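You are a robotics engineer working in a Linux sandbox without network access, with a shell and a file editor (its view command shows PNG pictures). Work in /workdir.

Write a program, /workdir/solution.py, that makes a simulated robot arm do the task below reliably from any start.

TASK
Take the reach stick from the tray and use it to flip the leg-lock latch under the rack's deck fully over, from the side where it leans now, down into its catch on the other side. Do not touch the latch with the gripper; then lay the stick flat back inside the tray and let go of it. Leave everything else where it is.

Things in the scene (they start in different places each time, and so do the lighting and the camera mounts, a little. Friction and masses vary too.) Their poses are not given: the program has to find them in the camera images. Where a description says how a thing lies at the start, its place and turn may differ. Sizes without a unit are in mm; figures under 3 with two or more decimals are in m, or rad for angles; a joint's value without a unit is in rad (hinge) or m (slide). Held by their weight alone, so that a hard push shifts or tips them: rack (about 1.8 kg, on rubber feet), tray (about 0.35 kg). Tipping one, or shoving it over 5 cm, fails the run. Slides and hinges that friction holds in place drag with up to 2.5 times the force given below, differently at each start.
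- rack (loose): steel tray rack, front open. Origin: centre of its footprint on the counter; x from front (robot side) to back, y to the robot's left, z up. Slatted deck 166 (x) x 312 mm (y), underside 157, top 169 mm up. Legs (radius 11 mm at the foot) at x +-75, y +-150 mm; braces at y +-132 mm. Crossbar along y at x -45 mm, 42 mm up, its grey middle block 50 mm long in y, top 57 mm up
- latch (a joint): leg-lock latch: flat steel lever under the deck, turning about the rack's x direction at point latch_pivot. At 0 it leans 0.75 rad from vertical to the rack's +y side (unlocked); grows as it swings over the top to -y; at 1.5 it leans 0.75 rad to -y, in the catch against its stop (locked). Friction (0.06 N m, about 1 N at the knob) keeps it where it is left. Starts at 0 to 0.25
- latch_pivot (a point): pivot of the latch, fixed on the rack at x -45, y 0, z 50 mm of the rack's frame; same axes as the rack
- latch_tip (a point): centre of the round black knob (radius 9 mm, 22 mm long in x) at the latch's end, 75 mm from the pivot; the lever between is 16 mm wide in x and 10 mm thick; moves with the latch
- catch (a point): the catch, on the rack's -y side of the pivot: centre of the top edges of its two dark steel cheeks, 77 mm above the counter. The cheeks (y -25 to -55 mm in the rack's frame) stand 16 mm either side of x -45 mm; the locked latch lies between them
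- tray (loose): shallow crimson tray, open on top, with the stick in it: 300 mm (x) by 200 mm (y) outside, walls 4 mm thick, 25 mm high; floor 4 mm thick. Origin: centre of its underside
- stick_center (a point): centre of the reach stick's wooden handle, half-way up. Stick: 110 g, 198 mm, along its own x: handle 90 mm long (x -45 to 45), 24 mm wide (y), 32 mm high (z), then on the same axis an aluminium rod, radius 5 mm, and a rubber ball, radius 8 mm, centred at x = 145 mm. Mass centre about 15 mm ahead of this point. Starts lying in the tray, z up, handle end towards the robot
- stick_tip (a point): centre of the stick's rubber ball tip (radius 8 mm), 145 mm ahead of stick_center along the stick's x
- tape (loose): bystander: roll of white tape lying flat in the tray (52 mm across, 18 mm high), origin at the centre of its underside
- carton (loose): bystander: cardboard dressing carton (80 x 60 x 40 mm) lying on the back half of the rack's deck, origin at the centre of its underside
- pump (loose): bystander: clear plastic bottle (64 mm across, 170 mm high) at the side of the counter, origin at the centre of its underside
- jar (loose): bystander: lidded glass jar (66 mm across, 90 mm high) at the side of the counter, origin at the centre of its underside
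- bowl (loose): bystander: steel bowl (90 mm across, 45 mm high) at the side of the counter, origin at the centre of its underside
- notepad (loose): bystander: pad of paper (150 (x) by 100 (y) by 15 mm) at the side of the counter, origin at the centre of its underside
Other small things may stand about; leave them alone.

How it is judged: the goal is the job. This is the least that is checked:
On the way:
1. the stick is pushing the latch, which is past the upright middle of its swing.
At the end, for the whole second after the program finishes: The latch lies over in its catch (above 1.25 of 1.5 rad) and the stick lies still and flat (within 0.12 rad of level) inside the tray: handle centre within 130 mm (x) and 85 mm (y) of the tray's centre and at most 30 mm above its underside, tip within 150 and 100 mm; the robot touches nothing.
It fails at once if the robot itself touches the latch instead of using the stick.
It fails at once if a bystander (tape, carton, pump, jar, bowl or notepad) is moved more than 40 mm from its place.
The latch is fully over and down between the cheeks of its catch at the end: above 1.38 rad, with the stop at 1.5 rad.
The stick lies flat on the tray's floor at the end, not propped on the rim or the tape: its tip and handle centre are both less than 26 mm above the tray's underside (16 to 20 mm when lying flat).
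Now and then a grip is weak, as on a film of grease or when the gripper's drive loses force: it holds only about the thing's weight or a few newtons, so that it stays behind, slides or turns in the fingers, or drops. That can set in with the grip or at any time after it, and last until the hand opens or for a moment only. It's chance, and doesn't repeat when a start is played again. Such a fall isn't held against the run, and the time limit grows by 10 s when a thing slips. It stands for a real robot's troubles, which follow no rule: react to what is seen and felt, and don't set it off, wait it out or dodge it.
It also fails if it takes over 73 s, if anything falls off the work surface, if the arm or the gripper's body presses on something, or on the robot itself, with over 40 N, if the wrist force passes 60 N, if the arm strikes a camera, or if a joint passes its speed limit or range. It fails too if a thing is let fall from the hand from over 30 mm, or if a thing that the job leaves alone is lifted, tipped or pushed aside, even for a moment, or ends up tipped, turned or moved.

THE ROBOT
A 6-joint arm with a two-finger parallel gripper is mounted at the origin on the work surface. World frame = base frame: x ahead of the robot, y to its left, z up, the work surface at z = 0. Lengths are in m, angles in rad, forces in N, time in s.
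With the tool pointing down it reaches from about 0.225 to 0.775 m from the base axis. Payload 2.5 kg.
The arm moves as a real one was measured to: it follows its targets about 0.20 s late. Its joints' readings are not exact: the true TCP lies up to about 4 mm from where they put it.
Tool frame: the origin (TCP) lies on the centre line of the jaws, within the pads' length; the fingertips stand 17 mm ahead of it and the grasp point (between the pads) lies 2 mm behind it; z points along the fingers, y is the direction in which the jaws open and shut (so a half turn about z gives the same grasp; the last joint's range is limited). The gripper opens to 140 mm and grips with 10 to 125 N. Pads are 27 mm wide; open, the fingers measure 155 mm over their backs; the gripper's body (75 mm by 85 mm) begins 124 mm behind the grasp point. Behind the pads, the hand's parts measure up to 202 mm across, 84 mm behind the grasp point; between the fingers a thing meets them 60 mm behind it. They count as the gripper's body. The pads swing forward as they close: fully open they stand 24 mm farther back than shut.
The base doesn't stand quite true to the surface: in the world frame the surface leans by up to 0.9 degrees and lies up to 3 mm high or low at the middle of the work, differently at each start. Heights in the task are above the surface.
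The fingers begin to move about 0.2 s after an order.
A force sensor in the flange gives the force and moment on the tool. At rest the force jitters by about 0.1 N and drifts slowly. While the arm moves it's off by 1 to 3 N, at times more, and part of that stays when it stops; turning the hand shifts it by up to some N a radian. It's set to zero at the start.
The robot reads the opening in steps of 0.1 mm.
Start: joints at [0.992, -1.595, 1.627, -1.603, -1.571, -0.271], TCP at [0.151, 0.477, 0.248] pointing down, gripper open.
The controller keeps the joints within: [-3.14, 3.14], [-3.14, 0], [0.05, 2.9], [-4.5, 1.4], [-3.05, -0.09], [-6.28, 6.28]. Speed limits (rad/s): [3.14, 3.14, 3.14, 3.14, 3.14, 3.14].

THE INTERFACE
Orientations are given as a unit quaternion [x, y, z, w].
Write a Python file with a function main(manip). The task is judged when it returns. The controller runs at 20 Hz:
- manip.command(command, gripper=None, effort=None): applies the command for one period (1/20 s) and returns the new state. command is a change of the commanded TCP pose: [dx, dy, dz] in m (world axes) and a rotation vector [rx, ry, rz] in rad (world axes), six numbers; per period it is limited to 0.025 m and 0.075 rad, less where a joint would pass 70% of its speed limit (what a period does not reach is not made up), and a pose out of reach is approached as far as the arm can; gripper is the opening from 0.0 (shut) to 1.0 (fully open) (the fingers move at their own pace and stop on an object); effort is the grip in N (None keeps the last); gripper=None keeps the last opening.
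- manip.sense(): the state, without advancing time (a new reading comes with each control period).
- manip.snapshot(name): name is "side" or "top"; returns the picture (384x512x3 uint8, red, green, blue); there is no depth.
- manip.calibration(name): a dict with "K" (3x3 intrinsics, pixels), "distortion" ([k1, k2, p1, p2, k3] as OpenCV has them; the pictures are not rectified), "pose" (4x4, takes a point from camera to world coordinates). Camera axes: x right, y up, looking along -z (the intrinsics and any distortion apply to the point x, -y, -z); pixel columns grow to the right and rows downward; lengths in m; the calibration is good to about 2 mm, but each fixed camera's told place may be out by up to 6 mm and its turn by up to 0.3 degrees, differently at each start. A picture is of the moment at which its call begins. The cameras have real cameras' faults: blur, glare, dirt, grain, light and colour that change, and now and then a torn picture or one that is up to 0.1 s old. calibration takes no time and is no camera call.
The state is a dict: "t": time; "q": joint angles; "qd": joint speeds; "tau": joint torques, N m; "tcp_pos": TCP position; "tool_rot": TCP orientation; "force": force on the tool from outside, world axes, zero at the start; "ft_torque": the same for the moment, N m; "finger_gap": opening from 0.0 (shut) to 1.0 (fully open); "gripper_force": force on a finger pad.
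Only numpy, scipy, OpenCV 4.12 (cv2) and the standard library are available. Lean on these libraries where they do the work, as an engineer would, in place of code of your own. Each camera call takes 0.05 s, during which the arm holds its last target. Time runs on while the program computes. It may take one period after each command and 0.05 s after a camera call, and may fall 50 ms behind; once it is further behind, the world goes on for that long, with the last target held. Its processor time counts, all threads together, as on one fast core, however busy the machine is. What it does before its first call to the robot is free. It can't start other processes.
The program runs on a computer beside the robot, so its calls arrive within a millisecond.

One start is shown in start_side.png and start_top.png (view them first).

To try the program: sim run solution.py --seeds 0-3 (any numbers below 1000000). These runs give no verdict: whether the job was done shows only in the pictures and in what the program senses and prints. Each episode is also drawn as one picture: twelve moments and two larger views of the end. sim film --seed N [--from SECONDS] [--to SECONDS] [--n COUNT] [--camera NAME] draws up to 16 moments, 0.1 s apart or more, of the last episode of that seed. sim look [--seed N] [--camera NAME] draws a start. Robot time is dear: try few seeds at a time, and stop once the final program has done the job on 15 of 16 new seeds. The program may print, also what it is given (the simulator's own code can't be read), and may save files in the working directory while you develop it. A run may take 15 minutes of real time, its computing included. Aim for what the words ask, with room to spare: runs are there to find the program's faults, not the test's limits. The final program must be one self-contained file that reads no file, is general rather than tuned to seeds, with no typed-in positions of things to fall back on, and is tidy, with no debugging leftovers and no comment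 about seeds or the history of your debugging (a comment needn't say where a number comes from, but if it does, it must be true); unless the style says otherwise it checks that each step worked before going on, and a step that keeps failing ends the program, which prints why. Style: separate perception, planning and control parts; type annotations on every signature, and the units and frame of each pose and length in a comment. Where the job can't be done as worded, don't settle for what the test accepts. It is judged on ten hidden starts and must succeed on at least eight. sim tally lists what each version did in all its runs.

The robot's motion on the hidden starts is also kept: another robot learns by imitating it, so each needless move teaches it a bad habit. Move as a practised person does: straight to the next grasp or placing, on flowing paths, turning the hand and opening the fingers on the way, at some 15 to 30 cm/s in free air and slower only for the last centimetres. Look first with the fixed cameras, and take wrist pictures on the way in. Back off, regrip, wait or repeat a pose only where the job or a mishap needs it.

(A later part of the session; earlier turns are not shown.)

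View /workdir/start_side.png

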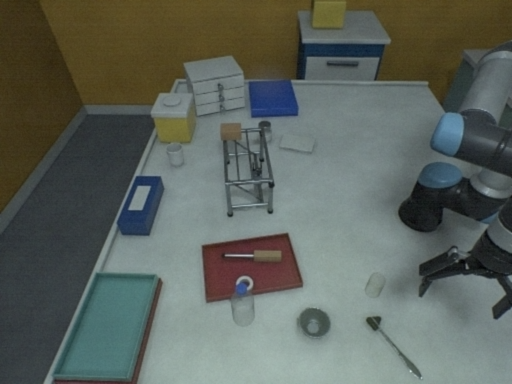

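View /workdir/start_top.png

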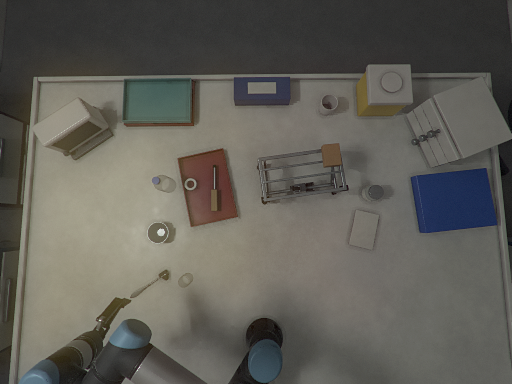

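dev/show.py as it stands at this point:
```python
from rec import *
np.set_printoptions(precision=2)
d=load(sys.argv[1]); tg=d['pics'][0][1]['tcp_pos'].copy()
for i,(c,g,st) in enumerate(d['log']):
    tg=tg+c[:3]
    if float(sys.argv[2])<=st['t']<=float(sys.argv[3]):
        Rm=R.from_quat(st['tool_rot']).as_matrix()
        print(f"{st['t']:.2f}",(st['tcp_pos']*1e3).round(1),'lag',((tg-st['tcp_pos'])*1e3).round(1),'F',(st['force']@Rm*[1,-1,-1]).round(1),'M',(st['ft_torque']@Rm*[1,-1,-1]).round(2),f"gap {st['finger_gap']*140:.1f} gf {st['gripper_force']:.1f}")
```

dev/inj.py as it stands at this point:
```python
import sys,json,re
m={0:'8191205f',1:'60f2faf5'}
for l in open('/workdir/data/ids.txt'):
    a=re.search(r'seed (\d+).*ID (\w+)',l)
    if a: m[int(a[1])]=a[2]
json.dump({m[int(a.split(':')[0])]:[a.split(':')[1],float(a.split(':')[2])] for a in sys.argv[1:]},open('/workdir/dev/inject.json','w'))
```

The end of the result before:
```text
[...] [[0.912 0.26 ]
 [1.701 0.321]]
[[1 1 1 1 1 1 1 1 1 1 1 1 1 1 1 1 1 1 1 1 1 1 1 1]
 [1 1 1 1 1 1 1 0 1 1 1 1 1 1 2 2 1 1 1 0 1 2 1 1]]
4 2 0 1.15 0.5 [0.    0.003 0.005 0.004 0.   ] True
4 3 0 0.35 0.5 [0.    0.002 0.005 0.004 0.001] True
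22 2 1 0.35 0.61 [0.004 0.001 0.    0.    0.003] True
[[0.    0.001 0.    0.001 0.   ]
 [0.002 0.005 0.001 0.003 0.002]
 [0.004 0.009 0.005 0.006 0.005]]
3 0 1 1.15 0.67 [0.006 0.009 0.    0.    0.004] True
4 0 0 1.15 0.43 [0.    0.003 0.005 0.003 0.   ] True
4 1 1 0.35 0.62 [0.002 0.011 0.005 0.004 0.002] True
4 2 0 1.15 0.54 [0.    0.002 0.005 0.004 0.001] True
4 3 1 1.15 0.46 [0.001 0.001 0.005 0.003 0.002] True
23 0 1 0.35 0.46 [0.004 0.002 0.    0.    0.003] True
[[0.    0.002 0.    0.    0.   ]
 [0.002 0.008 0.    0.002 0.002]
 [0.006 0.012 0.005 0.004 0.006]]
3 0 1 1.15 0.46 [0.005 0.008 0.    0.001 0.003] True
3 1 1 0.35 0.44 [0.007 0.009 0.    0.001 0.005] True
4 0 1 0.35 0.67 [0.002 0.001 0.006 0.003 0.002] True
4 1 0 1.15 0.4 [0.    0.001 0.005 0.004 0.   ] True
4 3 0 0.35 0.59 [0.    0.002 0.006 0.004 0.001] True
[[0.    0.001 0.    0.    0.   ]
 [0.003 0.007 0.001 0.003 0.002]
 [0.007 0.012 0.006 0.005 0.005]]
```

```bash
cd /workdir; sim run dev/exp.py --seeds 22 2>&1 | tail -30
```

```text
seed 22: ran (21.34 s, 0.34 s of it while the program computed)
  peaks (forces smoothed over 0.04 s; joint_speed as a share of its limit): {'wrist_N': 17.34, 'joint_speed': 0.26}
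  printed:
    inject ['drop', 1.3]
      5.5 s  the grip went weak; setting the stick down for a fresh one
       grip [-16.   2. -10.   0.   0.]
     14.2 s  the latch's stop was felt at 1.49 rad
     20.0 s  the latch's knob is seen at 1.45 rad
     20.0 s  done: the latch is in its catch and the stick lies in the tray
    ID 88af5481
seed 22 drawn, picture: /workdir/pics/film_67_22.png
1 run
```

View /workdir/pics/film_67_22.png

```bash
cd /workdir/dev; OPENBLAS_NUM_THREADS=1 python3 show.py 88af5481 3.0 9 | cut -c1-200 | head -130
```

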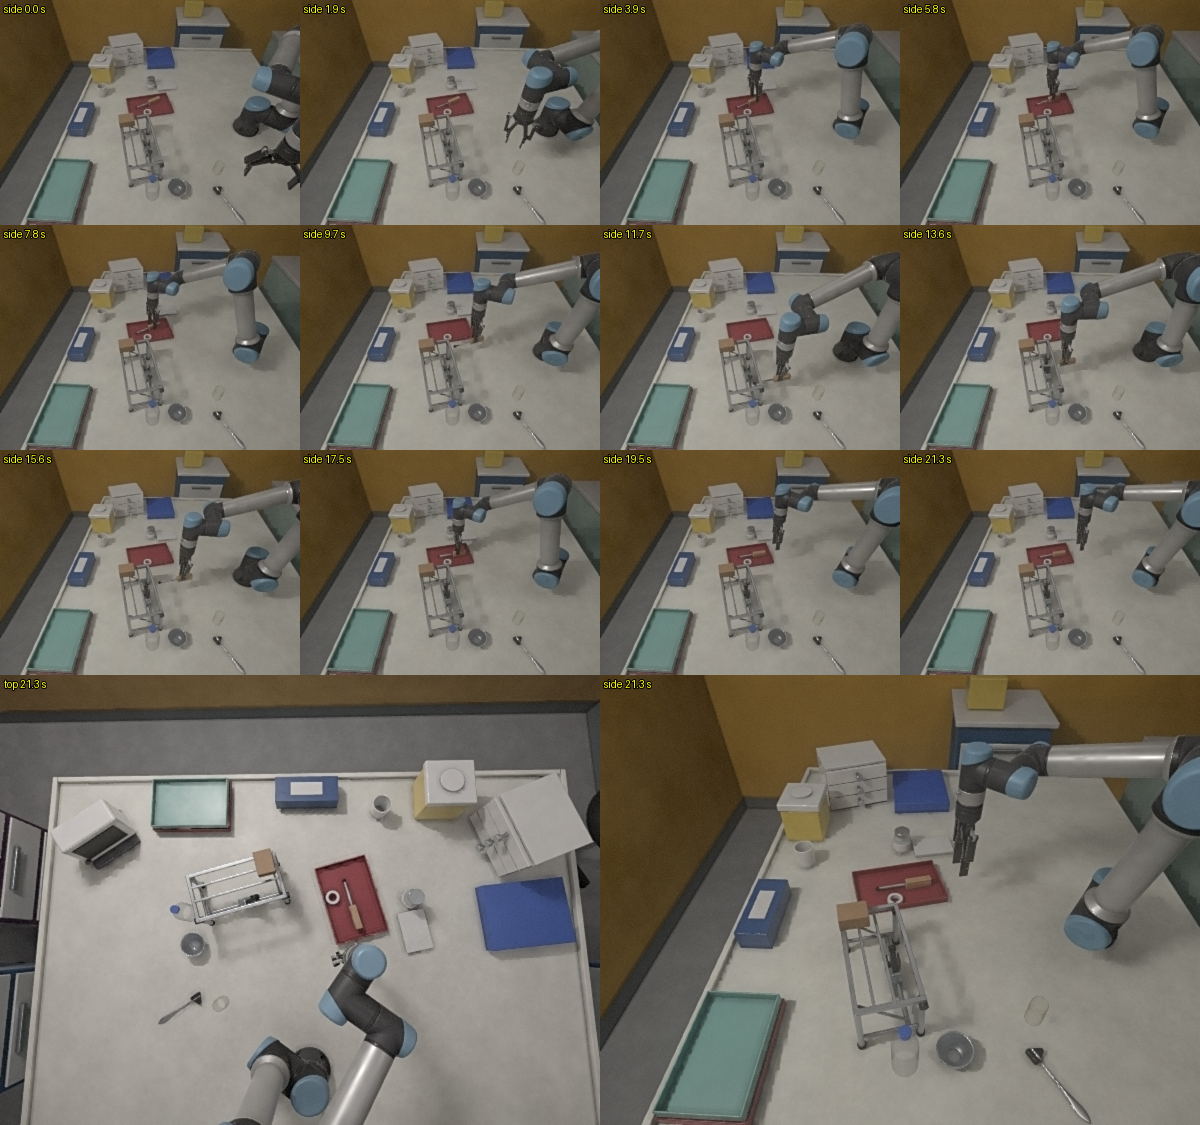

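```text
3.03 [450.4  15.6 130.6] lag [ 27.4 -43.6 -11.5] F [0.6 1.5 0.3] M [ 0.05 -0.03  0.02] gap 58.0 gf 0.0
3.08 [457.7   4.5 127.8] lag [ 27.4 -43.6 -11.6] F [-0.5  1.2 -0.2] M [0.04 0.   0.01] gap 58.0 gf 0.0
3.13 [465.   -6.6 125. ] lag [ 27.4 -43.6 -11.7] F [ 0.   1.6 -0.4] M [ 0.03 -0.    0.03] gap 58.0 gf 0.0
3.18 [472.2 -17.7 122.1] lag [ 27.4 -43.5 -11.8] F [ 0.2  2.2 -0.3] M [ 0.05 -0.01  0.02] gap 58.0 gf 0.0
3.23 [479.5 -28.8 119.2] lag [ 27.4 -43.5 -11.9] F [0.8 2.8 0.1] M [ 0.07 -0.    0.02] gap 58.0 gf 0.0
3.28 [486.8 -39.9 116.3] lag [ 27.4 -43.4 -12. ] F [ 0.7  1.5 -0.9] M [ 0.04 -0.01  0.03] gap 58.0 gf 0.0
3.33 [494.  -51.  113.4] lag [ 27.4 -43.4 -12.2] F [ 1.4  1.6 -0.3] M [0.06 0.   0.03] gap 58.0 gf 0.0
3.38 [501.3 -62.  110.4] lag [ 27.4 -43.3 -12.3] F [ 0.8  2.3 -1.1] M [0.06 0.   0.04] gap 58.0 gf 0.0
3.43 [508.6 -73.1 107.4] lag [ 27.4 -43.2 -12.5] F [-1.2  0.6 -0.2] M [ 0.07 -0.01  0.03] gap 58.0 gf 0.0
3.48 [515.8 -84.1 104.4] lag [ 27.4 -43.2 -12.7] F [-0.1 -0.1 -0.4] M [ 0.05 -0.01  0.02] gap 58.0 gf 0.0
3.53 [523.1 -95.2 101.3] lag [ 27.4 -43.1 -13. ] F [0.1 0.9 0.1] M [0.05 0.01 0.02] gap 58.0 gf 0.0
3.58 [ 530.4 -106.2   98.2] lag [ 27.4 -43.  -13.2] F [-0.8  0.9  0.8] M [0.05 0.   0.01] gap 58.0 gf 0.0
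3.63 [ 537.6 -117.3   95. ] lag [ 27.3 -42.9 -13.6] F [0.4 1.2 0.2] M [0.05 0.   0.03] gap 58.0 gf 0.0
3.68 [ 544.8 -128.3   91.7] lag [ 26.7 -41.9 -13.8] F [ 0.5  1.3 -0.6] M [ 0.03 -0.01  0.03] gap 58.0 gf 0.0
3.73 [ 552.  -139.2   88.4] lag [ 25.3 -39.7 -13.7] F [-0.3  1.3  0.1] M [ 0.02 -0.01  0.03] gap 58.0 gf 0.0
3.78 [ 558.9 -149.8   85. ] lag [ 23.1 -36.4 -13.2] F [ 0.8  1.1 -0.2] M [-0.01 -0.    0.01] gap 58.0 gf 0.0
3.83 [ 565.4 -159.7   81.6] lag [ 20.5 -32.3 -12.5] F [-0.8  1.6 -0.9] M [-0.04  0.02  0.03] gap 58.0 gf 0.0
3.88 [ 571.3 -168.8   78.3] lag [ 17.6 -27.6 -11.7] F [ 1.1  1.2 -0.1] M [-0.05 -0.    0.03] gap 58.0 gf 0.0
3.93 [ 576.5 -176.8   75.2] lag [ 14.4 -22.6 -10.8] F [0.6 0.8 0.9] M [-0.05  0.01  0.04] gap 58.0 gf 0.0
3.98 [ 580.8 -183.7   72.2] lag [ 10.9 -17.1  -9.9] F [1.3 1.3 1. ] M [-0.07 -0.    0.04] gap 58.0 gf 0.0
4.03 [ 584.3 -189.1   69.5] lag [  7.5 -11.7 -10.4] F [1.2 0.6 0.4] M [-0.07 -0.01  0.03] gap 58.0 gf 0.0
4.08 [ 586.9 -193.2   66.8] lag [  4.9  -7.6 -11.7] F [0.6 0.3 1.1] M [-0.06  0.    0.02] gap 58.0 gf 0.0
4.13 [ 588.7 -196.    64. ] lag [  3.1  -4.8 -12.9] F [-0.2  0.8  1. ] M [-0.03 -0.01  0.04] gap 58.0 gf 0.0
4.18 [ 589.9 -197.9   60.9] lag [  1.9  -2.9 -13.7] F [0.2 1.1 0.7] M [ 0.   -0.    0.02] gap 58.0 gf 0.0
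4.23 [ 590.6 -199.    57.6] lag [  1.1  -1.8 -14.3] F [-0.2  1.1  0.6] M [ 0.02 -0.    0.02] gap 58.0 gf 0.0
4.28 [ 591.1 -199.7   54. ] lag [  0.7  -1.1 -14.7] F [0.2 1.5 0.8] M [ 0.04 -0.02  0.03] gap 58.0 gf 0.0
4.33 [ 591.3 -200.1   50.2] lag [  0.4  -0.7 -14.8] F [0.5 1.3 0.6] M [ 0.04 -0.02  0.03] gap 58.0 gf 0.0
4.38 [ 591.5 -200.4   46.4] lag [  0.2  -0.4 -13.3] F [0.4 0.8 0.7] M [ 0.04 -0.01  0.01] gap 58.0 gf 0.0
4.43 [ 591.6 -200.6   42.7] lag [  0.1  -0.2 -10.7] F [-0.   1.6 -0.2] M [ 0.05 -0.01  0.02] gap 58.0 gf 0.0
4.48 [ 591.7 -200.6   39.4] lag [ 0.1 -0.2 -7.4] F [ 0.5  1.9 -0.1] M [ 0.06 -0.02  0.02] gap 58.0 gf 0.0
4.53 [ 591.7 -200.7   36.9] lag [ 0.1 -0.1 -4.9] F [0.6 2.  0.3] M [0.06 0.   0.04] gap 58.0 gf 0.0
4.58 [ 591.7 -200.7   35.1] lag [ 0.1 -0.1 -3.1] F [ 0.   1.2 -0.2] M [ 0.05 -0.    0.03] gap 58.0 gf 0.0
4.63 [ 591.7 -200.7   33.9] lag [ 0.1 -0.1 -1.9] F [0.5 1.3 0.3] M [0.04 0.01 0.03] gap 58.0 gf 0.0
4.68 [ 591.7 -200.7   33.1] lag [ 0.1 -0.  -1.1] F [0.2 1.4 0.4] M [ 0.06 -0.01  0.04] gap 58.0 gf 0.0
4.73 [ 591.7 -200.8   32.7] lag [ 0.  -0.  -0.7] F [0.2 1.4 0.4] M [ 0.05 -0.    0.03] gap 58.0 gf 0.0
4.78 [ 591.7 -200.8   32.4] lag [ 0.  -0.  -0.4] F [0.5 1.5 0.6] M [ 0.06 -0.01  0.01] gap 58.0 gf 0.0
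4.83 [ 591.7 -200.8   32.3] lag [ 0.  -0.  -0.3] F [0.3 1.7 0.6] M [ 0.06 -0.01  0.04] gap 58.0 gf 0.0
4.88 [ 591.8 -200.8   32.2] lag [ 0.  -0.  -0.2] F [0.4 1.5 0.6] M [ 0.07 -0.    0.02] gap 58.0 gf 0.0
4.93 [ 591.8 -200.8   32.1] lag [ 0.  -0.  -0.1] F [0.5 1.6 0.3] M [ 0.05 -0.01  0.03] gap 48.1 gf 0.0
4.98 [ 591.8 -200.8   32.1] lag [ 0.  -0.  -0.1] F [0.5 1.6 0.5] M [ 0.05 -0.02  0.03] gap 35.6 gf 0.0
5.03 [ 591.8 -200.8   32.1] lag [-0.1  0.  -0.1] F [-1.   9.3 15.8] M [2.23 0.25 0.08] gap 23.4 gf 10.7
5.08 [ 592.  -200.9   32.4] lag [-0.3  0.1 -0.4] F [0.4 1.7 3.2] M [ 0.09 -0.04  0.03] gap 20.9 gf 61.0
5.13 [ 592.  -200.9   32.4] lag [-0.3  0.1  0.8] F [0.5 1.8 4.2] M [ 0.14 -0.01  0.03] gap 20.9 gf 61.1
5.18 [ 592.  -200.9   32.5] lag [-0.2  0.1  3. ] F [0.6 1.3 1. ] M [-0.09 -0.1   0.03] gap 20.9 gf 60.8
5.23 [ 591.7 -200.8   32.6] lag [ 0. -0.  7.] F [ 0.4  1.6 -1.5] M [ 0.05 -0.    0.04] gap 20.9 gf 60.6
5.28 [ 591.6 -200.7   33.6] lag [ 0.2 -0.1 12.1] F [ 0.   1.  -1.7] M [ 0.05 -0.    0.02] gap 20.9 gf 60.6
5.33 [ 591.6 -200.7   35.6] lag [ 0.2 -0.1 17.5] F [ 0.4  1.  -2.4] M [ 0.05 -0.    0.  ] gap 22.3 gf 34.0
5.38 [ 591.5 -200.7   39. ] lag [ 0.2 -0.1 21.2] F [ 0.2  1.2 -1.6] M [0.06 0.01 0.03] gap 22.6 gf 27.0
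5.43 [ 591.6 -200.7   43.7] lag [-0.1  0.2 22. ] F [ 0.4  1.4 -2.1] M [0.02 0.   0.02] gap 22.6 gf 26.2
5.48 [ 591.7 -200.7   49.1] lag [-1.6  1.8 21.4] F [ 0.8  0.8 -1.1] M [0.01 0.01 0.04] gap 22.6 gf 26.0
5.53 [ 591.6 -200.5   54.7] lag [-1.4  1.4 15. ] F [ 1.   1.  -0.7] M [0.01 0.   0.01] gap 22.6 gf 26.0
5.58 [ 591.4 -200.2   59.8] lag [-0.6  0.6  7.4] F [0.5 1.5 0. ] M [0.05 0.01 0.02] gap 22.6 gf 26.0
5.63 [ 591.2 -200.    63.3] lag [ 0.2 -0.4  0.5] F [0.3 1.5 0.2] M [ 0.07 -0.    0.02] gap 22.6 gf 26.0
5.68 [ 591.1 -199.9   64.8] lag [ 0.6 -0.9 -3. ] F [-0.   1.6 -0.2] M [0.06 0.03 0.03] gap 22.6 gf 26.0
5.73 [ 591.2 -200.1   64.8] lag [ 0.5 -0.7 -5.6] F [ 0.4  1.1 -0.7] M [ 0.03 -0.    0.02] gap 22.6 gf 26.0
5.78 [ 591.3 -200.3   63.8] lag [ 0.4 -0.5 -6.7] F [ 0.   1.5 -0.6] M [0.04 0.01 0.02] gap 22.6 gf 26.0
5.83 [ 591.5 -200.4   62.3] lag [ 0.3 -0.4 -6.6] F [ 0.3  0.8 -0.8] M [0.03 0.   0.02] gap 22.6 gf 26.0
5.88 [ 591.5 -200.5   60.6] lag [ 0.2 -0.3 -6.2] F [ 0.1  1.  -0.5] M [0.06 0.   0.02] gap 22.6 gf 26.0
5.93 [ 591.6 -200.6   58.9] lag [ 0.2 -0.2 -5.9] F [ 0.4  1.1 -0.6] M [ 0.05 -0.01  0.02] gap 22.6 gf 26.0
5.98 [ 591.6 -200.7   57.3] lag [ 0.1 -0.1 -5.7] F [-0.1  1.3 -0.5] M [ 0.06 -0.03  0.02] gap 22.6 gf 26.0
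6.03 [ 591.7 -200.7   55.7] lag [ 0.1 -0.1 -5.5] F [ 0.   1.6 -0.6] M [ 0.07 -0.01  0.01] gap 22.6 gf 26.0
6.08 [ 591.7 -200.7   54.2] lag [ 0.1 -0.1 -5.4] F [ 0.   1.7 -0.3] M [ 0.06 -0.02  0.02] gap 22.6 gf 26.0
6.13 [ 591.7 -200.7   52.8] lag [ 0.1 -0.1 -5.4] F [-0.   1.4 -0.4] M [ 0.06 -0.    0.02] gap 22.6 gf 26.0
6.18 [ 591.7 -200.8   51.3] lag [ 0.1 -0.  -5.3] F [ 0.5  1.5 -0.5] M [ 0.06 -0.02  0.04] gap 22.6 gf 26.0
6.23 [ 591.7 -200.8   49.9] lag [ 0.1 -0.  -5.2] F [ 0.2  1.3 -0.3] M [ 0.06 -0.01  0.02] gap 22.6 gf 26.0
6.28 [ 591.7 -200.8   48.5] lag [ 0.1 -0.  -4.8] F [0.2 1.3 0.1] M [0.05 0.   0.03] gap 22.6 gf 26.0
6.33 [ 591.7 -200.7   47.2] lag [ 0.1 -0.  -4.1] F [ 0.4  1.1 -0.1] M [ 0.06 -0.02  0.02] gap 22.6 gf 26.0
6.38 [ 591.7 -200.7   45.9] lag [ 0.1 -0.  -3.5] F [ 0.2  1.3 -0.8] M [0.06 0.01 0.02] gap 22.6 gf 26.0
6.43 [ 591.7 -200.7   44.9] lag [ 0.1 -0.1 -3. ] F [ 0.3  1.6 -0.5] M [ 0.06 -0.02  0.03] gap 22.6 gf 26.0
6.48 [ 591.7 -200.7   44. ] lag [ 0.1 -0.  -2.7] F [ 0.3  1.7 -0.7] M [ 0.06 -0.01  0.01] gap 22.6 gf 26.0
6.53 [ 591.7 -200.7   43.2] lag [ 0.1 -0.  -2.5] F [ 0.1  1.3 -0.5] M [ 0.05 -0.01  0.03] gap 22.6 gf 26.0
6.58 [ 591.7 -200.8   42.5] lag [ 0.  -0.  -2.4] F [0.2 1.2 0.3] M [ 0.05 -0.02  0.02] gap 32.6 gf 0.0
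6.63 [ 591.8 -200.8   41.9] lag [ 0.  -0.  -2.4] F [0.1 0.9 0.8] M [ 0.05 -0.01  0.01] gap 41.4 gf 0.0
6.68 [ 591.8 -200.8   41.2] lag [ 0.  -0.  -2.4] F [0.1 1.3 0.9] M [0.06 0.   0.03] gap 42.0 gf 0.0
6.73 [ 591.8 -200.8   40.6] lag [ 0.  -0.  -2.3] F [0.4 1.2 0.7] M [ 0.05 -0.    0.03] gap 42.0 gf 0.0
6.78 [ 591.8 -200.8   40. ] lag [-0.  -0.  -2.3] F [-0.   1.2  0.6] M [ 0.06 -0.01  0.02] gap 42.0 gf 0.0
6.83 [ 591.8 -200.8   39.4] lag [-0.   0.  -2.3] F [0.3 0.8 0.6] M [ 0.04 -0.01 -0.01] gap 42.0 gf 0.0
6.88 [ 591.8 -200.8   38.8] lag [-0.   0.  -2.3] F [0.3 1.1 0.3] M [ 0.04 -0.01  0.03] gap 32.0 gf 0.0
6.93 [ 591.9 -200.9   38.4] lag [-0.1  0.1 -2.5] F [-1.8  3.1 13.4] M [0.74 0.51 0.03] gap 20.9 gf 51.8
6.98 [ 592.2 -201.1   38.5] lag [-0.4  0.2 -0.1] F [-1.9  5.2 18.4] M [1.43 0.82 0.02] gap 20.4 gf 61.8
7.03 [ 592.4 -201.2   38.6] lag [-0.5  0.3 -0.2] F [-1.9  4.7 16.7] M [1.26 0.73 0.01] gap 20.4 gf 61.6
7.08 [ 592.3 -201.2   38.6] lag [-0.4  0.3 -0.2] F [-0.8  2.7 10.9] M [0.57 0.36 0.03] gap 20.4 gf 61.2
7.13 [ 592.3 -201.2   38.7] lag [-0.4  0.3 -0.3] F [-0.1  1.6  7.4] M [0.17 0.13 0.01] gap 20.4 gf 60.8
7.18 [ 592.3 -201.2   38.7] lag [-0.4  0.3 -0.3] F [0.7 0.8 5.3] M [-0.14 -0.06  0.01] gap 20.4 gf 60.6
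7.23 [ 592.  -201.    38.4] lag [-0.1  0.1  0. ] F [0.4 1.4 0.1] M [0.06 0.01 0.02] gap 30.4 gf 0.0
7.28 [ 591.9 -200.9   38.3] lag [-0.   0.   0.1] F [0.2 1.4 0.3] M [0.04 0.   0.02] gap 42.8 gf 0.0
7.33 [ 591.9 -200.9   38.3] lag [ 0.  -0.   0.1] F [0.2 1.3 0.5] M [ 0.05 -0.01  0.03] gap 55.3 gf 0.0
7.38 [ 591.9 -200.9   38.3] lag [-0.   0.  -0.7] F [0.2 1.4 0.3] M [ 0.05 -0.    0.03] gap 58.0 gf 0.0
7.43 [ 591.9 -200.9   38.3] lag [-0.   0.  -3.1] F [0.2 1.5 0.2] M [0.05 0.   0.02] gap 58.0 gf 0.0
7.48 [ 591.9 -200.9   38. ] lag [-0.1  0.  -5.1] F [0.1 1.4 0.3] M [ 0.06 -0.    0.02] gap 58.0 gf 0.0
7.53 [ 592.  -200.9   37.1] lag [-0.1  0.  -5.1] F [-0.2  1.5  0.8] M [0.05 0.   0.04] gap 58.0 gf 0.0
7.58 [ 591.9 -200.9   35.8] lag [-0.1  0.  -3.8] F [-0.   1.7  0.2] M [0.03 0.   0.03] gap 58.0 gf 0.0
7.63 [ 591.9 -200.9   34.5] lag [ 0.  -0.  -2.5] F [0.3 1.7 0.4] M [ 0.05 -0.    0.03] gap 58.0 gf 0.0
7.68 [ 591.9 -200.9   33.6] lag [ 0.  -0.  -1.6] F [0.1 1.5 0.2] M [ 0.05 -0.01  0.03] gap 58.0 gf 0.0
7.73 [ 591.9 -200.9   33. ] lag [ 0. -0. -1.] F [0.5 1.9 0.1] M [0.05 0.   0.05] gap 58.0 gf 0.0
7.78 [ 591.9 -200.9   32.6] lag [ 0.  -0.  -0.6] F [0.4 1.7 0.5] M [ 0.05 -0.    0.03] gap 58.0 gf 0.0
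7.83 [ 591.9 -200.9   32.4] lag [ 0.  -0.  -0.4] F [0.5 1.7 0.4] M [ 0.04 -0.01  0.02] gap 58.0 gf 0.0
7.88 [ 591.9 -200.9   32.2] lag [ 0.  -0.  -0.2] F [0.4 1.6 0.5] M [ 0.07 -0.02  0.03] gap 58.0 gf 0.0
7.93 [ 591.9 -200.9   32.1] lag [ 0.  -0.  -0.1] F [0.2 1.7 0.5] M [ 0.07 -0.01  0.04] gap 58.0 gf 0.0
7.98 [ 591.9 -200.9   32.1] lag [ 0.  -0.  -0.1] F [0.4 1.7 0.5] M [ 0.06 -0.01  0.04] gap 48.1 gf 0.0
8.03 [ 591.9 -200.9   32. ] lag [ 0. -0. -0.] F [0.1 1.7 0.5] M [ 0.07 -0.01  0.03] gap 35.6 gf 0.0
8.08 [ 591.9 -200.9   32. ] lag [-0.  0. -0.] F [-1.8  0.9 15.4] M [0.38 0.48 0.08] gap 23.2 gf 10.5
8.13 [ 592.1 -201.    32.4] lag [-0.2  0.1 -0.4] F [0.1 1.6 3.5] M [ 0.05 -0.02  0.04] gap 20.9 gf 61.0
8.18 [ 592.1 -201.    32.4] lag [-0.2  0.1  0.8] F [0.1 1.7 4. ] M [0.11 0.04 0.02] gap 20.9 gf 61.1
8.23 [ 592.1 -201.    32.4] lag [-0.2  0.1  3. ] F [0.3 1.1 1.4] M [-0.09 -0.08  0.03] gap 20.9 gf 60.8
8.28 [ 591.9 -200.9   32.6] lag [ 0.  -0.   7.1] F [ 0.3  1.4 -0.8] M [0.07 0.   0.01] gap 20.9 gf 60.6
8.33 [ 591.7 -200.8   33.6] lag [ 0.2 -0.1 12.1] F [ 0.7  1.3 -1.6] M [0.04 0.01 0.02] gap 20.9 gf 60.6
8.38 [ 591.7 -200.8   35.6] lag [ 0.2 -0.1 17.5] F [-0.   1.4 -1.9] M [ 0.04 -0.    0.04] gap 20.9 gf 60.6
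8.43 [ 591.7 -200.8   39. ] lag [ 0.2 -0.1 21.3] F [ 0.1  1.7 -2.3] M [0.04 0.03 0.04] gap 20.9 gf 60.6
8.48 [ 591.7 -200.8   43.7] lag [-0.1  0.2 22.2] F [ 0.2  1.1 -2. ] M [0.03 0.02 0.03] gap 20.9 gf 60.6
8.53 [ 591.8 -200.8   49.1] lag [-1.6  1.8 21.6] F [-0.2  0.9 -1.7] M [0.01 0.01 0.02] gap 20.9 gf 60.6
8.58 [ 591.7 -200.7   54.8] lag [-4.2  4.6 20.7] F [-0.1  0.8 -1.3] M [-0.04  0.02  0.02] gap 20.9 gf 60.6
8.63 [ 591.1 -200.    60.3] lag [-7.8  8.6 19.7] F [ 0.6  1.1 -0.5] M [-0.05  0.01  0.04] gap 20.9 gf 60.6
8.68 [ 589.8 -198.6   65.6] lag [-12.   13.6  18.5] F [ 1.1  1.2 -0.7] M [-0.1  -0.01  0.02] gap 20.9 gf 60.6
8.73 [ 587.5 -196.    70.5] lag [-16.5  18.9  17.1] F [ 0.   0.9 -1. ] M [-0.12 -0.01  0.04] gap 20.9 gf 60.6
8.78 [ 584.1 -192.2   75.3] lag [-21.2  24.5  15.4] F [ 0.3  0.3 -1. ] M [-0.12 -0.01  0.03] gap 20.9 gf 60.6
8.83 [ 579.6 -186.9   79.7] lag [-25.3  29.5  13.4] F [ 0.9 -0.6 -0.3] M [-0.13 -0.01  0.02] gap 20.9 gf 60.6
8.88 [ 573.9 -180.3   83.6] lag [-28.2  33.2  11.3] F [ 0.1 -1.   0.3] M [-0.11 -0.01  0.03] gap 20.9 gf 60.6
8.93 [ 567.3 -172.4   87.1] lag [-30.1  35.9   9.2] F [ 1.3 -0.4 -1.2] M [-0.06 -0.02  0.01] gap 20.9 gf 60.6
8.98 [ 560.  -163.6   90.1] lag [-31.3  37.7   7.3] F [ 1.9 -1.5 -1.1] M [-0.04 -0.01 -0.  ] gap 20.9 gf 60.6
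```

```bash
cd /workdir; sim run dev/exp.py --seeds 22 2>&1 | tail -30
```

```text
seed 22: ran (23.72 s, 0.62 s of it while the program computed)
  peaks (forces smoothed over 0.04 s; joint_speed as a share of its limit): {'wrist_N': 15.47, 'joint_speed': 0.32}
  printed:
    inject ['drop', 1.3]
      6.9 s  the grip went weak; setting the stick down for a fresh one
      7.2 s  the stick slipped out of the fingers
      8.8 s  taking the stick again
       grip [-16.   1. -14.   0.   0.]
     16.4 s  the latch's stop was felt at 1.48 rad
     22.4 s  the latch's knob is seen at 1.45 rad
     22.4 s  done: the latch is in its catch and the stick lies in the tray
    ID 88af5481
seed 22 drawn, picture: /workdir/pics/film_68_22.png
1 run
```

View /workdir/pics/film_68_22.png

```bash
cd /workdir; (cd dev; python3 inj.py); awk 'length>100' solution.py; wc -l solution.py; python3 - <<'E'
import ast,re
src=open('solution.py').read(); t=ast.parse(src)
for n in ast.walk(t):
    if isinstance(n,ast.FunctionDef):
        if n.returns is None or any(a.annotation is None and a.arg!='self' for a in n.args.args): print('annot',n.name)
names=set()
for n in ast.walk(t):
    if isinstance(n,(ast.FunctionDef,ast.ClassDef)): names.add(n.name)
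    if isinstance(n,ast.Name) and isinstance(n.ctx,ast.Store): names.add(n.id)
    if isinstance(n,ast.alias): names.add(n.asname or n.name)
print([x for x in names if len(re.findall(r'\b'+x+r'\b',src))<2])
print(re.findall(r'.*(?:seed|debug|open\(|TODO).*',src,re.I))
E
python3 -m pyflakes solution.py 2>&1 | head; md5sum solution.py
```

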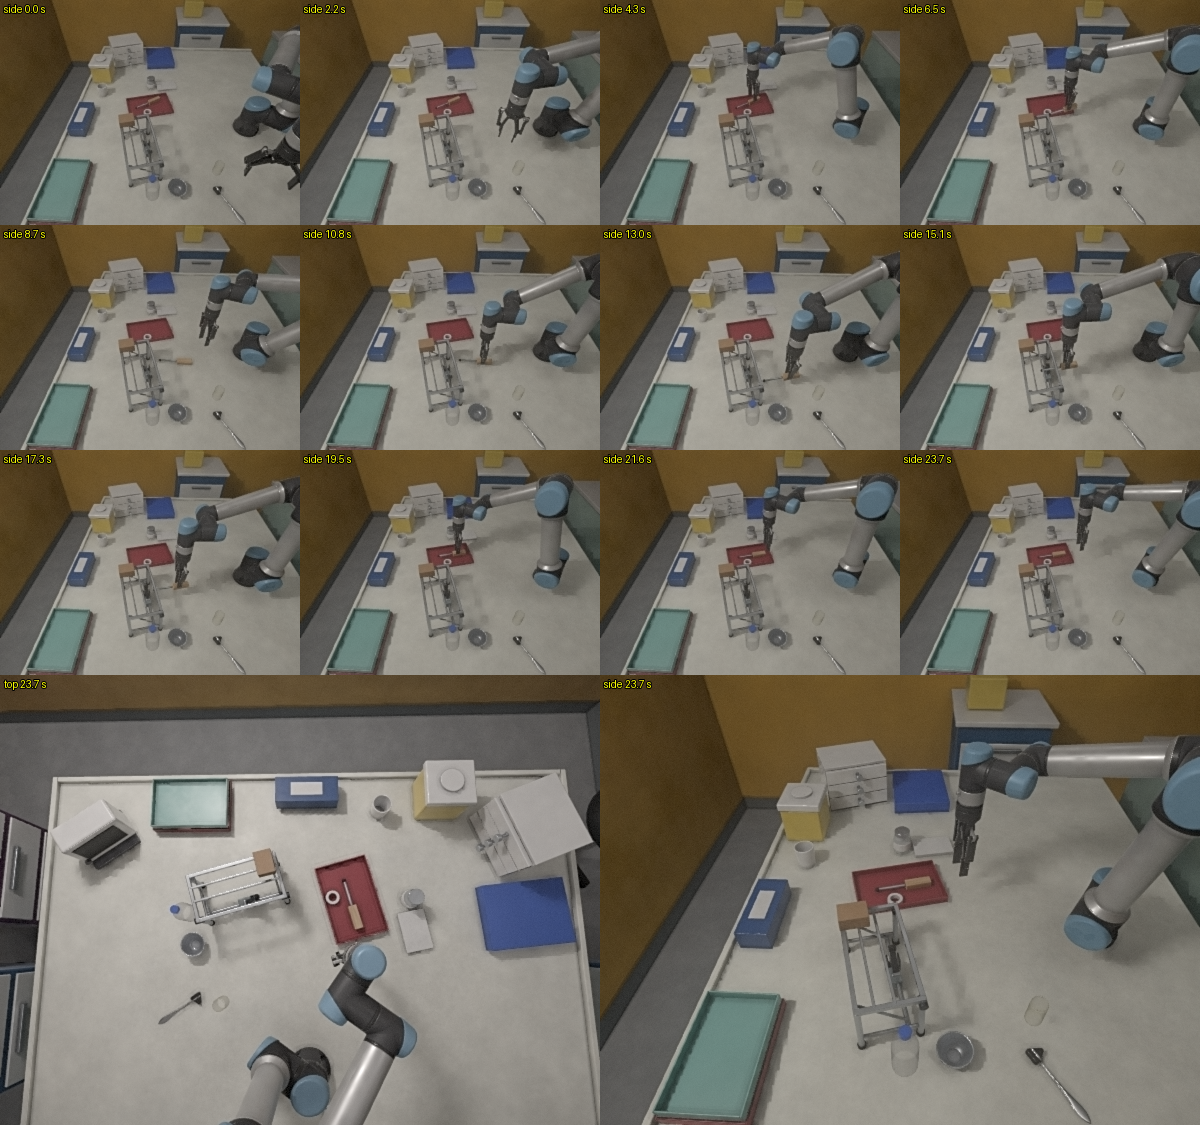

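```text
1163 solution.py
['annotations', 'main']
[]
0e04d1181974268f5ab606e5556a1b6d  solution.py
```

```bash
cd /workdir; sim run solution.py --seeds 200-203 2>&1 | tail -50
```

```text
seed 200: ran (16.62 s, 0.77 s of it while the program computed)
  peaks (forces smoothed over 0.04 s; joint_speed as a share of its limit): {'wrist_N': 11.98, 'joint_speed': 0.21}
  printed:
      9.6 s  the latch's stop was felt at 1.50 rad
     15.2 s  the latch's knob is seen at 1.50 rad
     15.2 s  done: the latch is in its catch and the stick lies in the tray
seed 201: ran (17.03 s, 0.43 s of it while the program computed)
  peaks (forces smoothed over 0.04 s; joint_speed as a share of its limit): {'wrist_N': 18.39, 'joint_speed': 0.22}
  printed:
     10.0 s  the latch's stop was felt at 1.57 rad
     15.7 s  the latch's knob is seen at 1.15 rad
     15.7 s  done: the latch is in its catch and the stick lies in the tray
seed 202: ran (17.87 s, 0.72 s of it while the program computed)
  peaks (forces smoothed over 0.04 s; joint_speed as a share of its limit): {'wrist_N': 15.11, 'joint_speed': 0.27}
  printed:
     10.1 s  the latch's stop was felt at 1.48 rad
     16.4 s  the latch's knob is seen at 1.45 rad
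     16.4 s  done: the latch is in its catch and the stick lies in the tray
seed 203: ran (17.67 s, 0.33 s of it while the program computed)
  peaks (forces smoothed over 0.04 s; joint_speed as a share of its limit): {'wrist_N': 15.2, 'joint_speed': 0.3}
  printed:
     10.0 s  the latch's stop was felt at 1.49 rad
     16.3 s  the latch's knob is seen at 1.50 rad
     16.3 s  done: the latch is in its catch and the stick lies in the tray
seed 200 drawn, picture: /workdir/pics/film_72_200.png
seed 201 drawn, picture: /workdir/pics/film_72_201.png
seed 202 drawn, picture: /workdir/pics/film_72_202.png
seed 203 drawn, picture: /workdir/pics/film_72_203.png
4 run
```

View /workdir/pics/film_72_201.png

```bash
cd /workdir; sim film --help 2>&1 | head -20; sim film --seed 201 --from 0 --to 17 --n 2 --camera top
```

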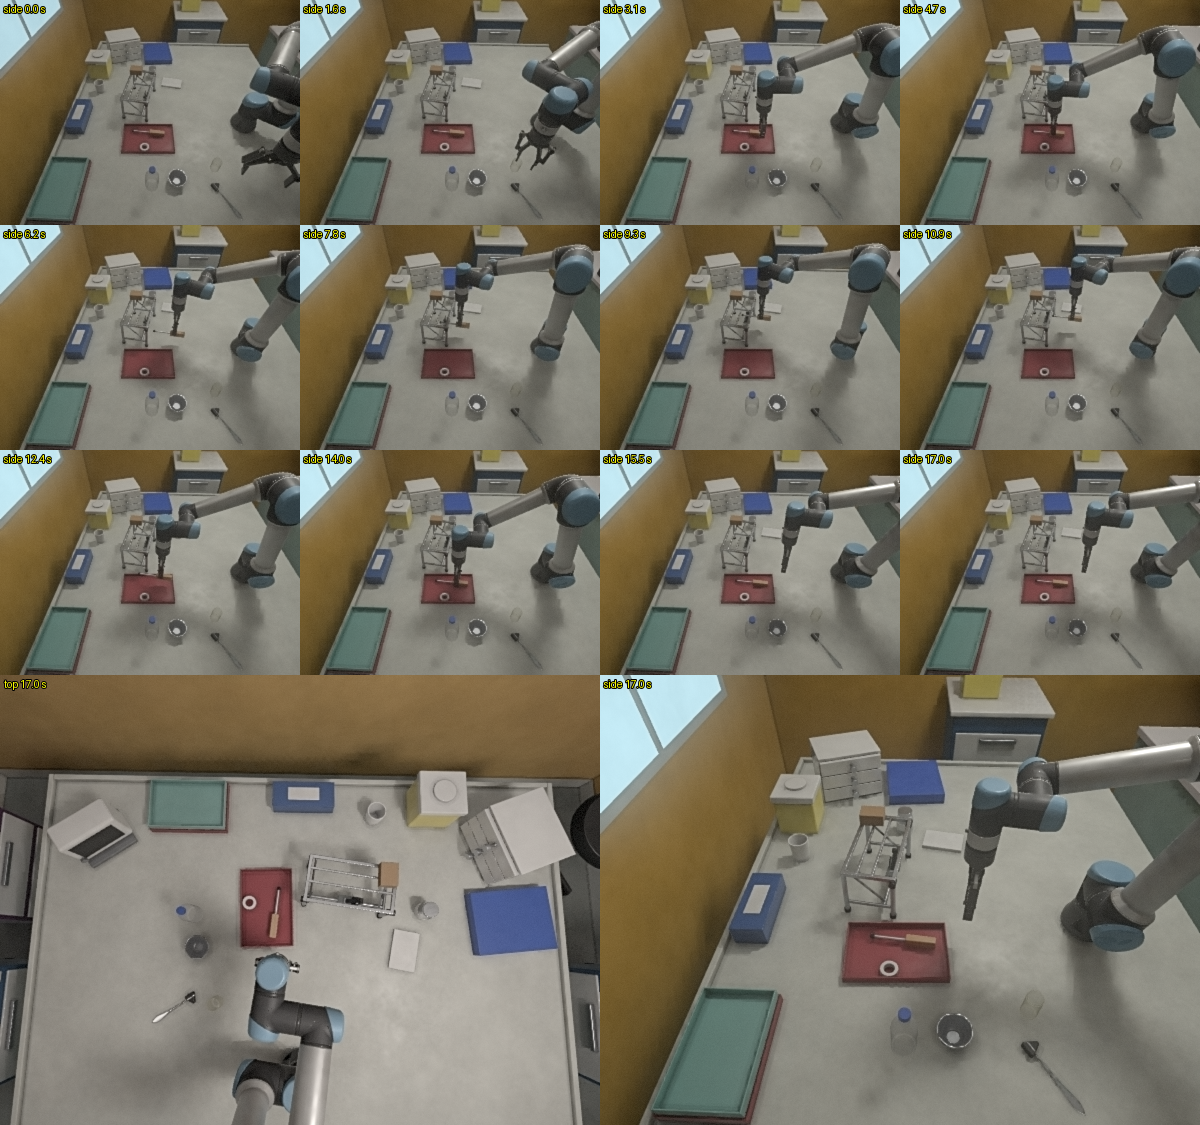

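```text
usage: sim film [-h] [--seed SEED] [--from START] [--to STOP] [--n N]
                [--camera CAMERA]

options:
  -h, --help       show this help message and exit
  --seed SEED
  --from START
  --to STOP
  --n N
  --camera CAMERA
picture: /workdir/pics/part_1_201.png
```

View /workdir/pics/part_1_201.png

```bash
cd /workdir; python3 -c "
import cv2; print(cv2.imread('pics/part_1_201.png').shape)"; sim run solution.py --seeds 204-207 2>&1 | tail -50
```

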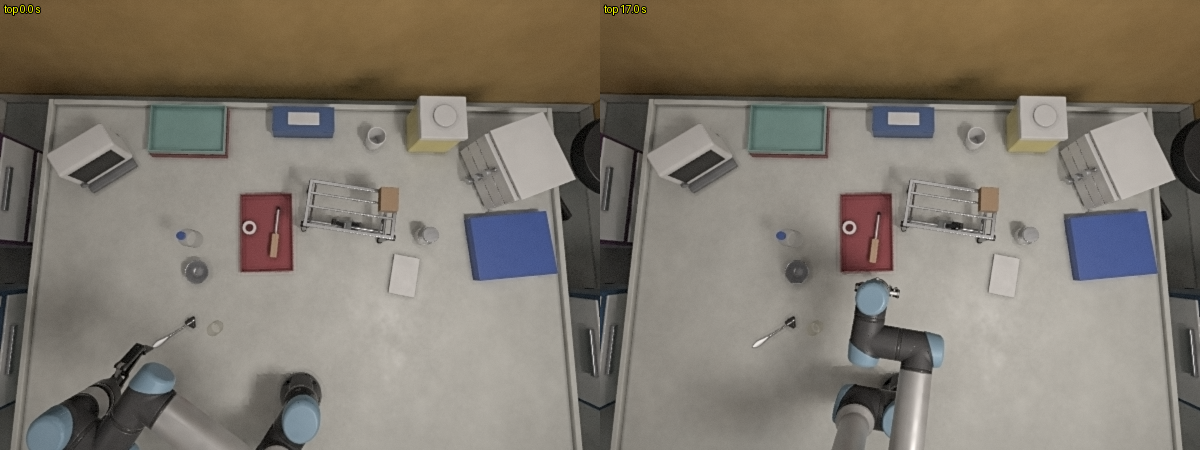

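```text
(450, 1200, 3)
seed 204: ran (17.03 s, 0.73 s of it while the program computed)
  peaks (forces smoothed over 0.04 s; joint_speed as a share of its limit): {'wrist_N': 6.91, 'joint_speed': 0.22}
  printed:
     10.0 s  the latch's stop was felt at 1.51 rad
     15.6 s  the latch's knob is seen at 1.45 rad
     15.6 s  done: the latch is in its catch and the stick lies in the tray
seed 205: ran (16.94 s, 0.64 s of it while the program computed)
  peaks (forces smoothed over 0.04 s; joint_speed as a share of its limit): {'wrist_N': 11.62, 'joint_speed': 0.21}
  printed:
      9.5 s  the latch's stop was felt at 1.41 rad
     15.5 s  the latch's knob is seen at 1.35 rad
     15.5 s  done: the latch is in its catch and the stick lies in the tray
seed 206: ran (21.72 s, 0.42 s of it while the program computed)
  peaks (forces smoothed over 0.04 s; joint_speed as a share of its limit): {'wrist_N': 13.34, 'joint_speed': 0.21}
  printed:
      5.2 s  the grip went weak; setting the stick down for a fresh one
      5.3 s  the stick slipped out of the fingers
      6.7 s  taking the stick again
     14.4 s  the latch's stop was felt at 1.51 rad
     20.3 s  the latch's knob is seen at 1.45 rad
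     20.3 s  done: the latch is in its catch and the stick lies in the tray
seed 207: ran (18.95 s, 0.5 s of it while the program computed)
  peaks (forces smoothed over 0.04 s; joint_speed as a share of its limit): {'wrist_N': 15.14, 'joint_speed': 0.4}
  printed:
     10.8 s  the latch's stop was felt at 1.50 rad
     17.6 s  the latch's knob is seen at 1.50 rad
     17.6 s  done: the latch is in its catch and the stick lies in the tray
seed 204 drawn, picture: /workdir/pics/film_76_204.png
seed 205 drawn, picture: /workdir/pics/film_76_205.png
seed 206 drawn, picture: /workdir/pics/film_76_206.png
seed 207 drawn, picture: /workdir/pics/film_76_207.png
4 run
```

```bash
cd /workdir; sim film --seed 205 --from 8.6 --to 10.1 --n 4 --camera top; sim film --seed 205 --from 8.6 --to 10.1 --n 4 --camera side; ls -t pics | head -3
```

View /workdir/pics/film_76_205.png

View /workdir/pics/film_76_206.png

```text
picture: /workdir/pics/part_2_205.png
picture: /workdir/pics/part_3_205.png
part_3_205.png
part_2_205.png
film_76_207.png
```

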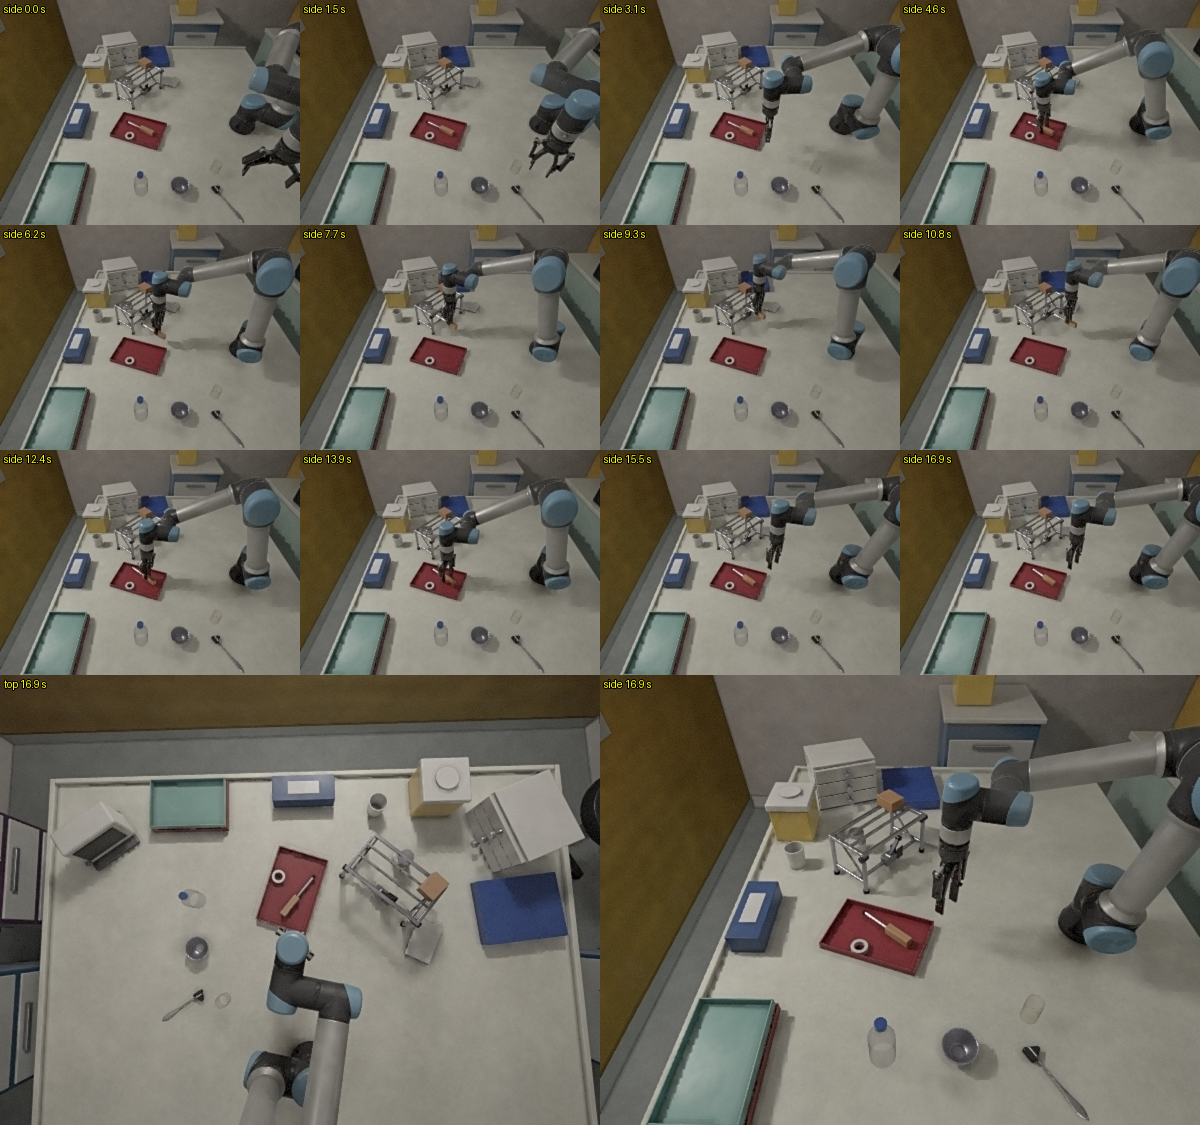

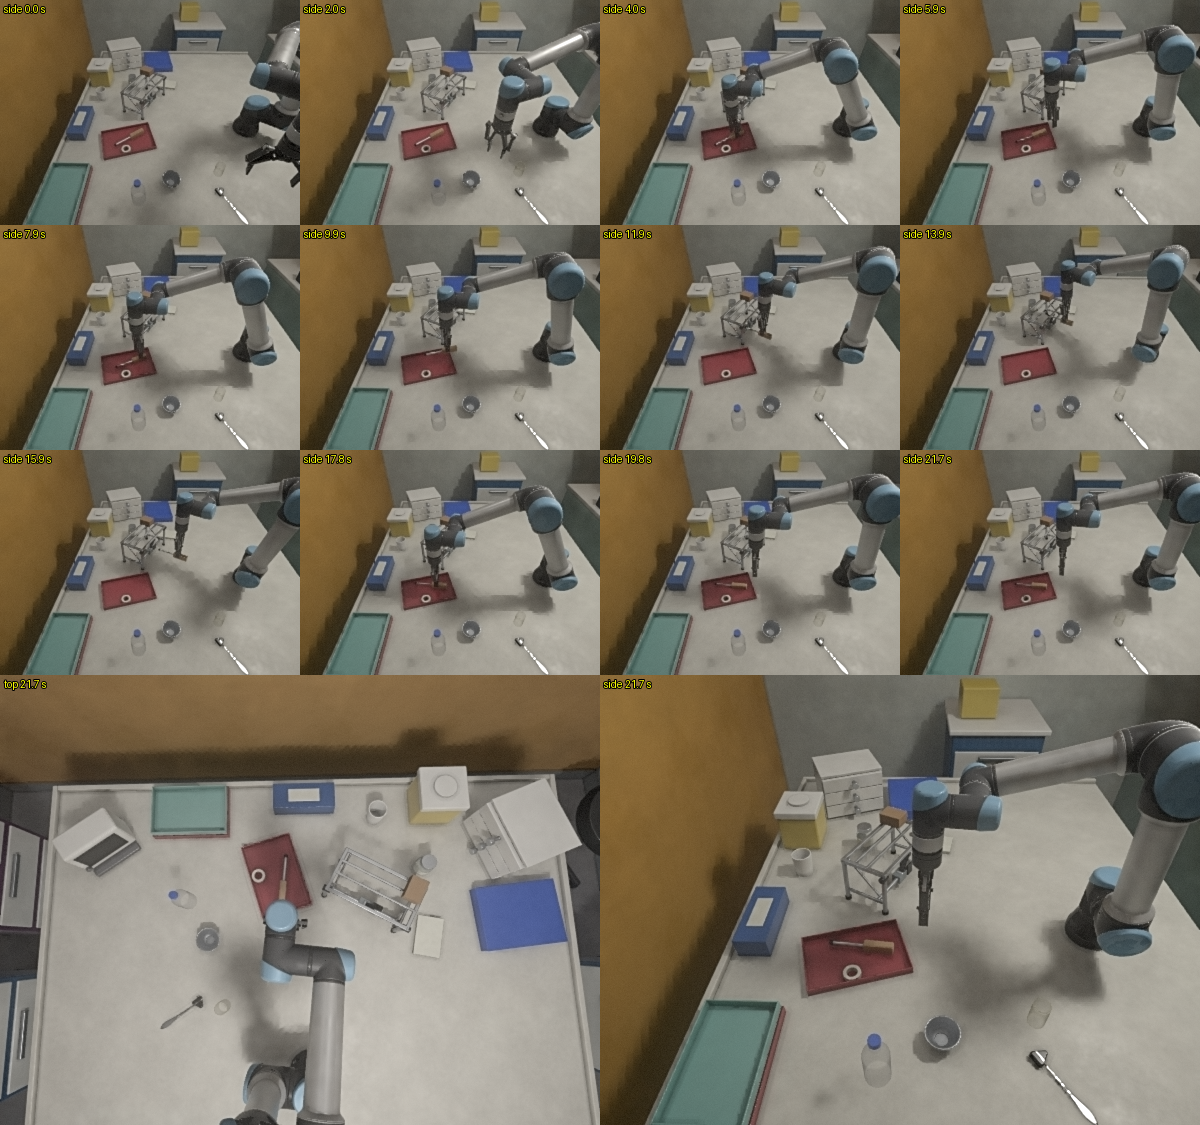

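```bash
cd /workdir; sim run dev/exp.py --seeds 205 2>&1 | tail -12; cat dev/f1.py
```

```bash
cd /workdir; sim run solution.py --seeds 208-211 2>&1 | tail -50
```

```text
seed 205: ran (16.77 s, 0.37 s of it while the program computed)
  peaks (forces smoothed over 0.04 s; joint_speed as a share of its limit): {'wrist_N': 15.44, 'joint_speed': 0.21}
  printed:
    inject None
       grip [-19.   7.  -5.   0.   0.]
      9.3 s  the latch's stop was felt at 1.42 rad
     15.4 s  the latch's knob is seen at 1.35 rad
     15.4 s  done: the latch is in its catch and the stick lies in the tray
    ID 27825946
seed 205 drawn, picture: /workdir/pics/film_77_205.png
1 run
from rec import *
import glob,os
img=np.full((700,1500,3),255,np.uint8); rng=np.random.default_rng(1)
fs=sorted(glob.glob('/workdir/data/run_*.pkl'),key=os.path.getmtime)[-int(sys.argv[1]):]
for f in fs:
    d=load(f[-12:-4])
    M=[m for m in d['marks'] if m[0]=='see_grip']; L=[m for m in d['marks'] if m[0]=='see_latch_angle']
    if not L: continue
    sc,st,cams=scene(d); t1=L[-1][1]; m0=[m for m in M if m[1]<t1-1.5][-1]; t0=m0[1]; g=m0[2]['res'].copy(); 
    lg=[s for _,_,s in d['log'] if t0<s['t']<t1]; base=lg[0]['ft_torque'][2]; P=[]
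    for s in lg:
        x=R.from_quat(s['tool_rot']).apply((1,0,0)); h=np.r_[s['tcp_pos'],np.arctan2(x[1],x[0]),0]
        P.append((S.latch_angle_at(sc.rack,S.compose(h,g)),(s['ft_torque'][2]-base)/.099))
    P=np.array(P); k=P[:,1].argmax(); col=tuple(int(c) for c in rng.integers(0,220,3))
    cv2.polylines(img,[np.c_[200+P[:k+1,0]*700,620-P[:k+1,1]*70].astype(np.int32)],False,col,1,cv2.LINE_AA)
    print(f[-12:-4],'plateau',np.median(P[(P[:,0]>.6)&(P[:,0]<1.1)][:12,1]).round(2),'peak',P[k].round(2))
for a in(0,.75,1.14,1.5): cv2.line(img,(int(200+a*700),0),(int(200+a*700),700),(150,150,150))
for F in(0,4,6.5): cv2.line(img,(0,int(620-F*70)),(1500,int(620-F*70)),(150,150,150))
cv2.imwrite('/tmp/z.png',img)
```

```text
seed 208: ran (18.62 s, 0.42 s of it while the program computed)
  peaks (forces smoothed over 0.04 s; joint_speed as a share of its limit): {'wrist_N': 12.29, 'joint_speed': 0.27}
  printed:
     10.4 s  the latch's stop was felt at 1.53 rad
     17.3 s  the latch's knob is seen at 1.50 rad
     17.3 s  done: the latch is in its catch and the stick lies in the tray
seed 209: ran (19.35 s, 0.4 s of it while the program computed)
  peaks (forces smoothed over 0.04 s; joint_speed as a share of its limit): {'wrist_N': 13.49, 'joint_speed': 0.28}
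  printed:
     11.6 s  the latch's stop was felt at 1.50 rad
     18.0 s  the latch's knob is seen at 1.45 rad
     18.0 s  done: the latch is in its catch and the stick lies in the tray
seed 210: ran (18.61 s, 0.41 s of it while the program computed)
  peaks (forces smoothed over 0.04 s; joint_speed as a share of its limit): {'wrist_N': 16.84, 'joint_speed': 0.23}
  printed:
     11.5 s  the latch's stop was felt at 1.59 rad
     17.2 s  the latch's knob is seen at 1.35 rad
     17.2 s  done: the latch is in its catch and the stick lies in the tray
seed 211: ran (23.13 s, 0.38 s of it while the program computed)
  peaks (forces smoothed over 0.04 s; joint_speed as a share of its limit): {'wrist_N': 15.99, 'joint_speed': 0.26}
  printed:
      5.8 s  the grip went weak; setting the stick down for a fresh one
     15.2 s  the latch's stop was felt at 1.48 rad
     21.8 s  the latch's knob is seen at 1.50 rad
     21.8 s  done: the latch is in its catch and the stick lies in the tray
seed 208 drawn, picture: /workdir/pics/film_81_208.png
seed 209 drawn, picture: /workdir/pics/film_81_209.png
seed 210 drawn, picture: /workdir/pics/film_81_210.png
seed 211 drawn, picture: /workdir/pics/film_81_211.png
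4 run
```

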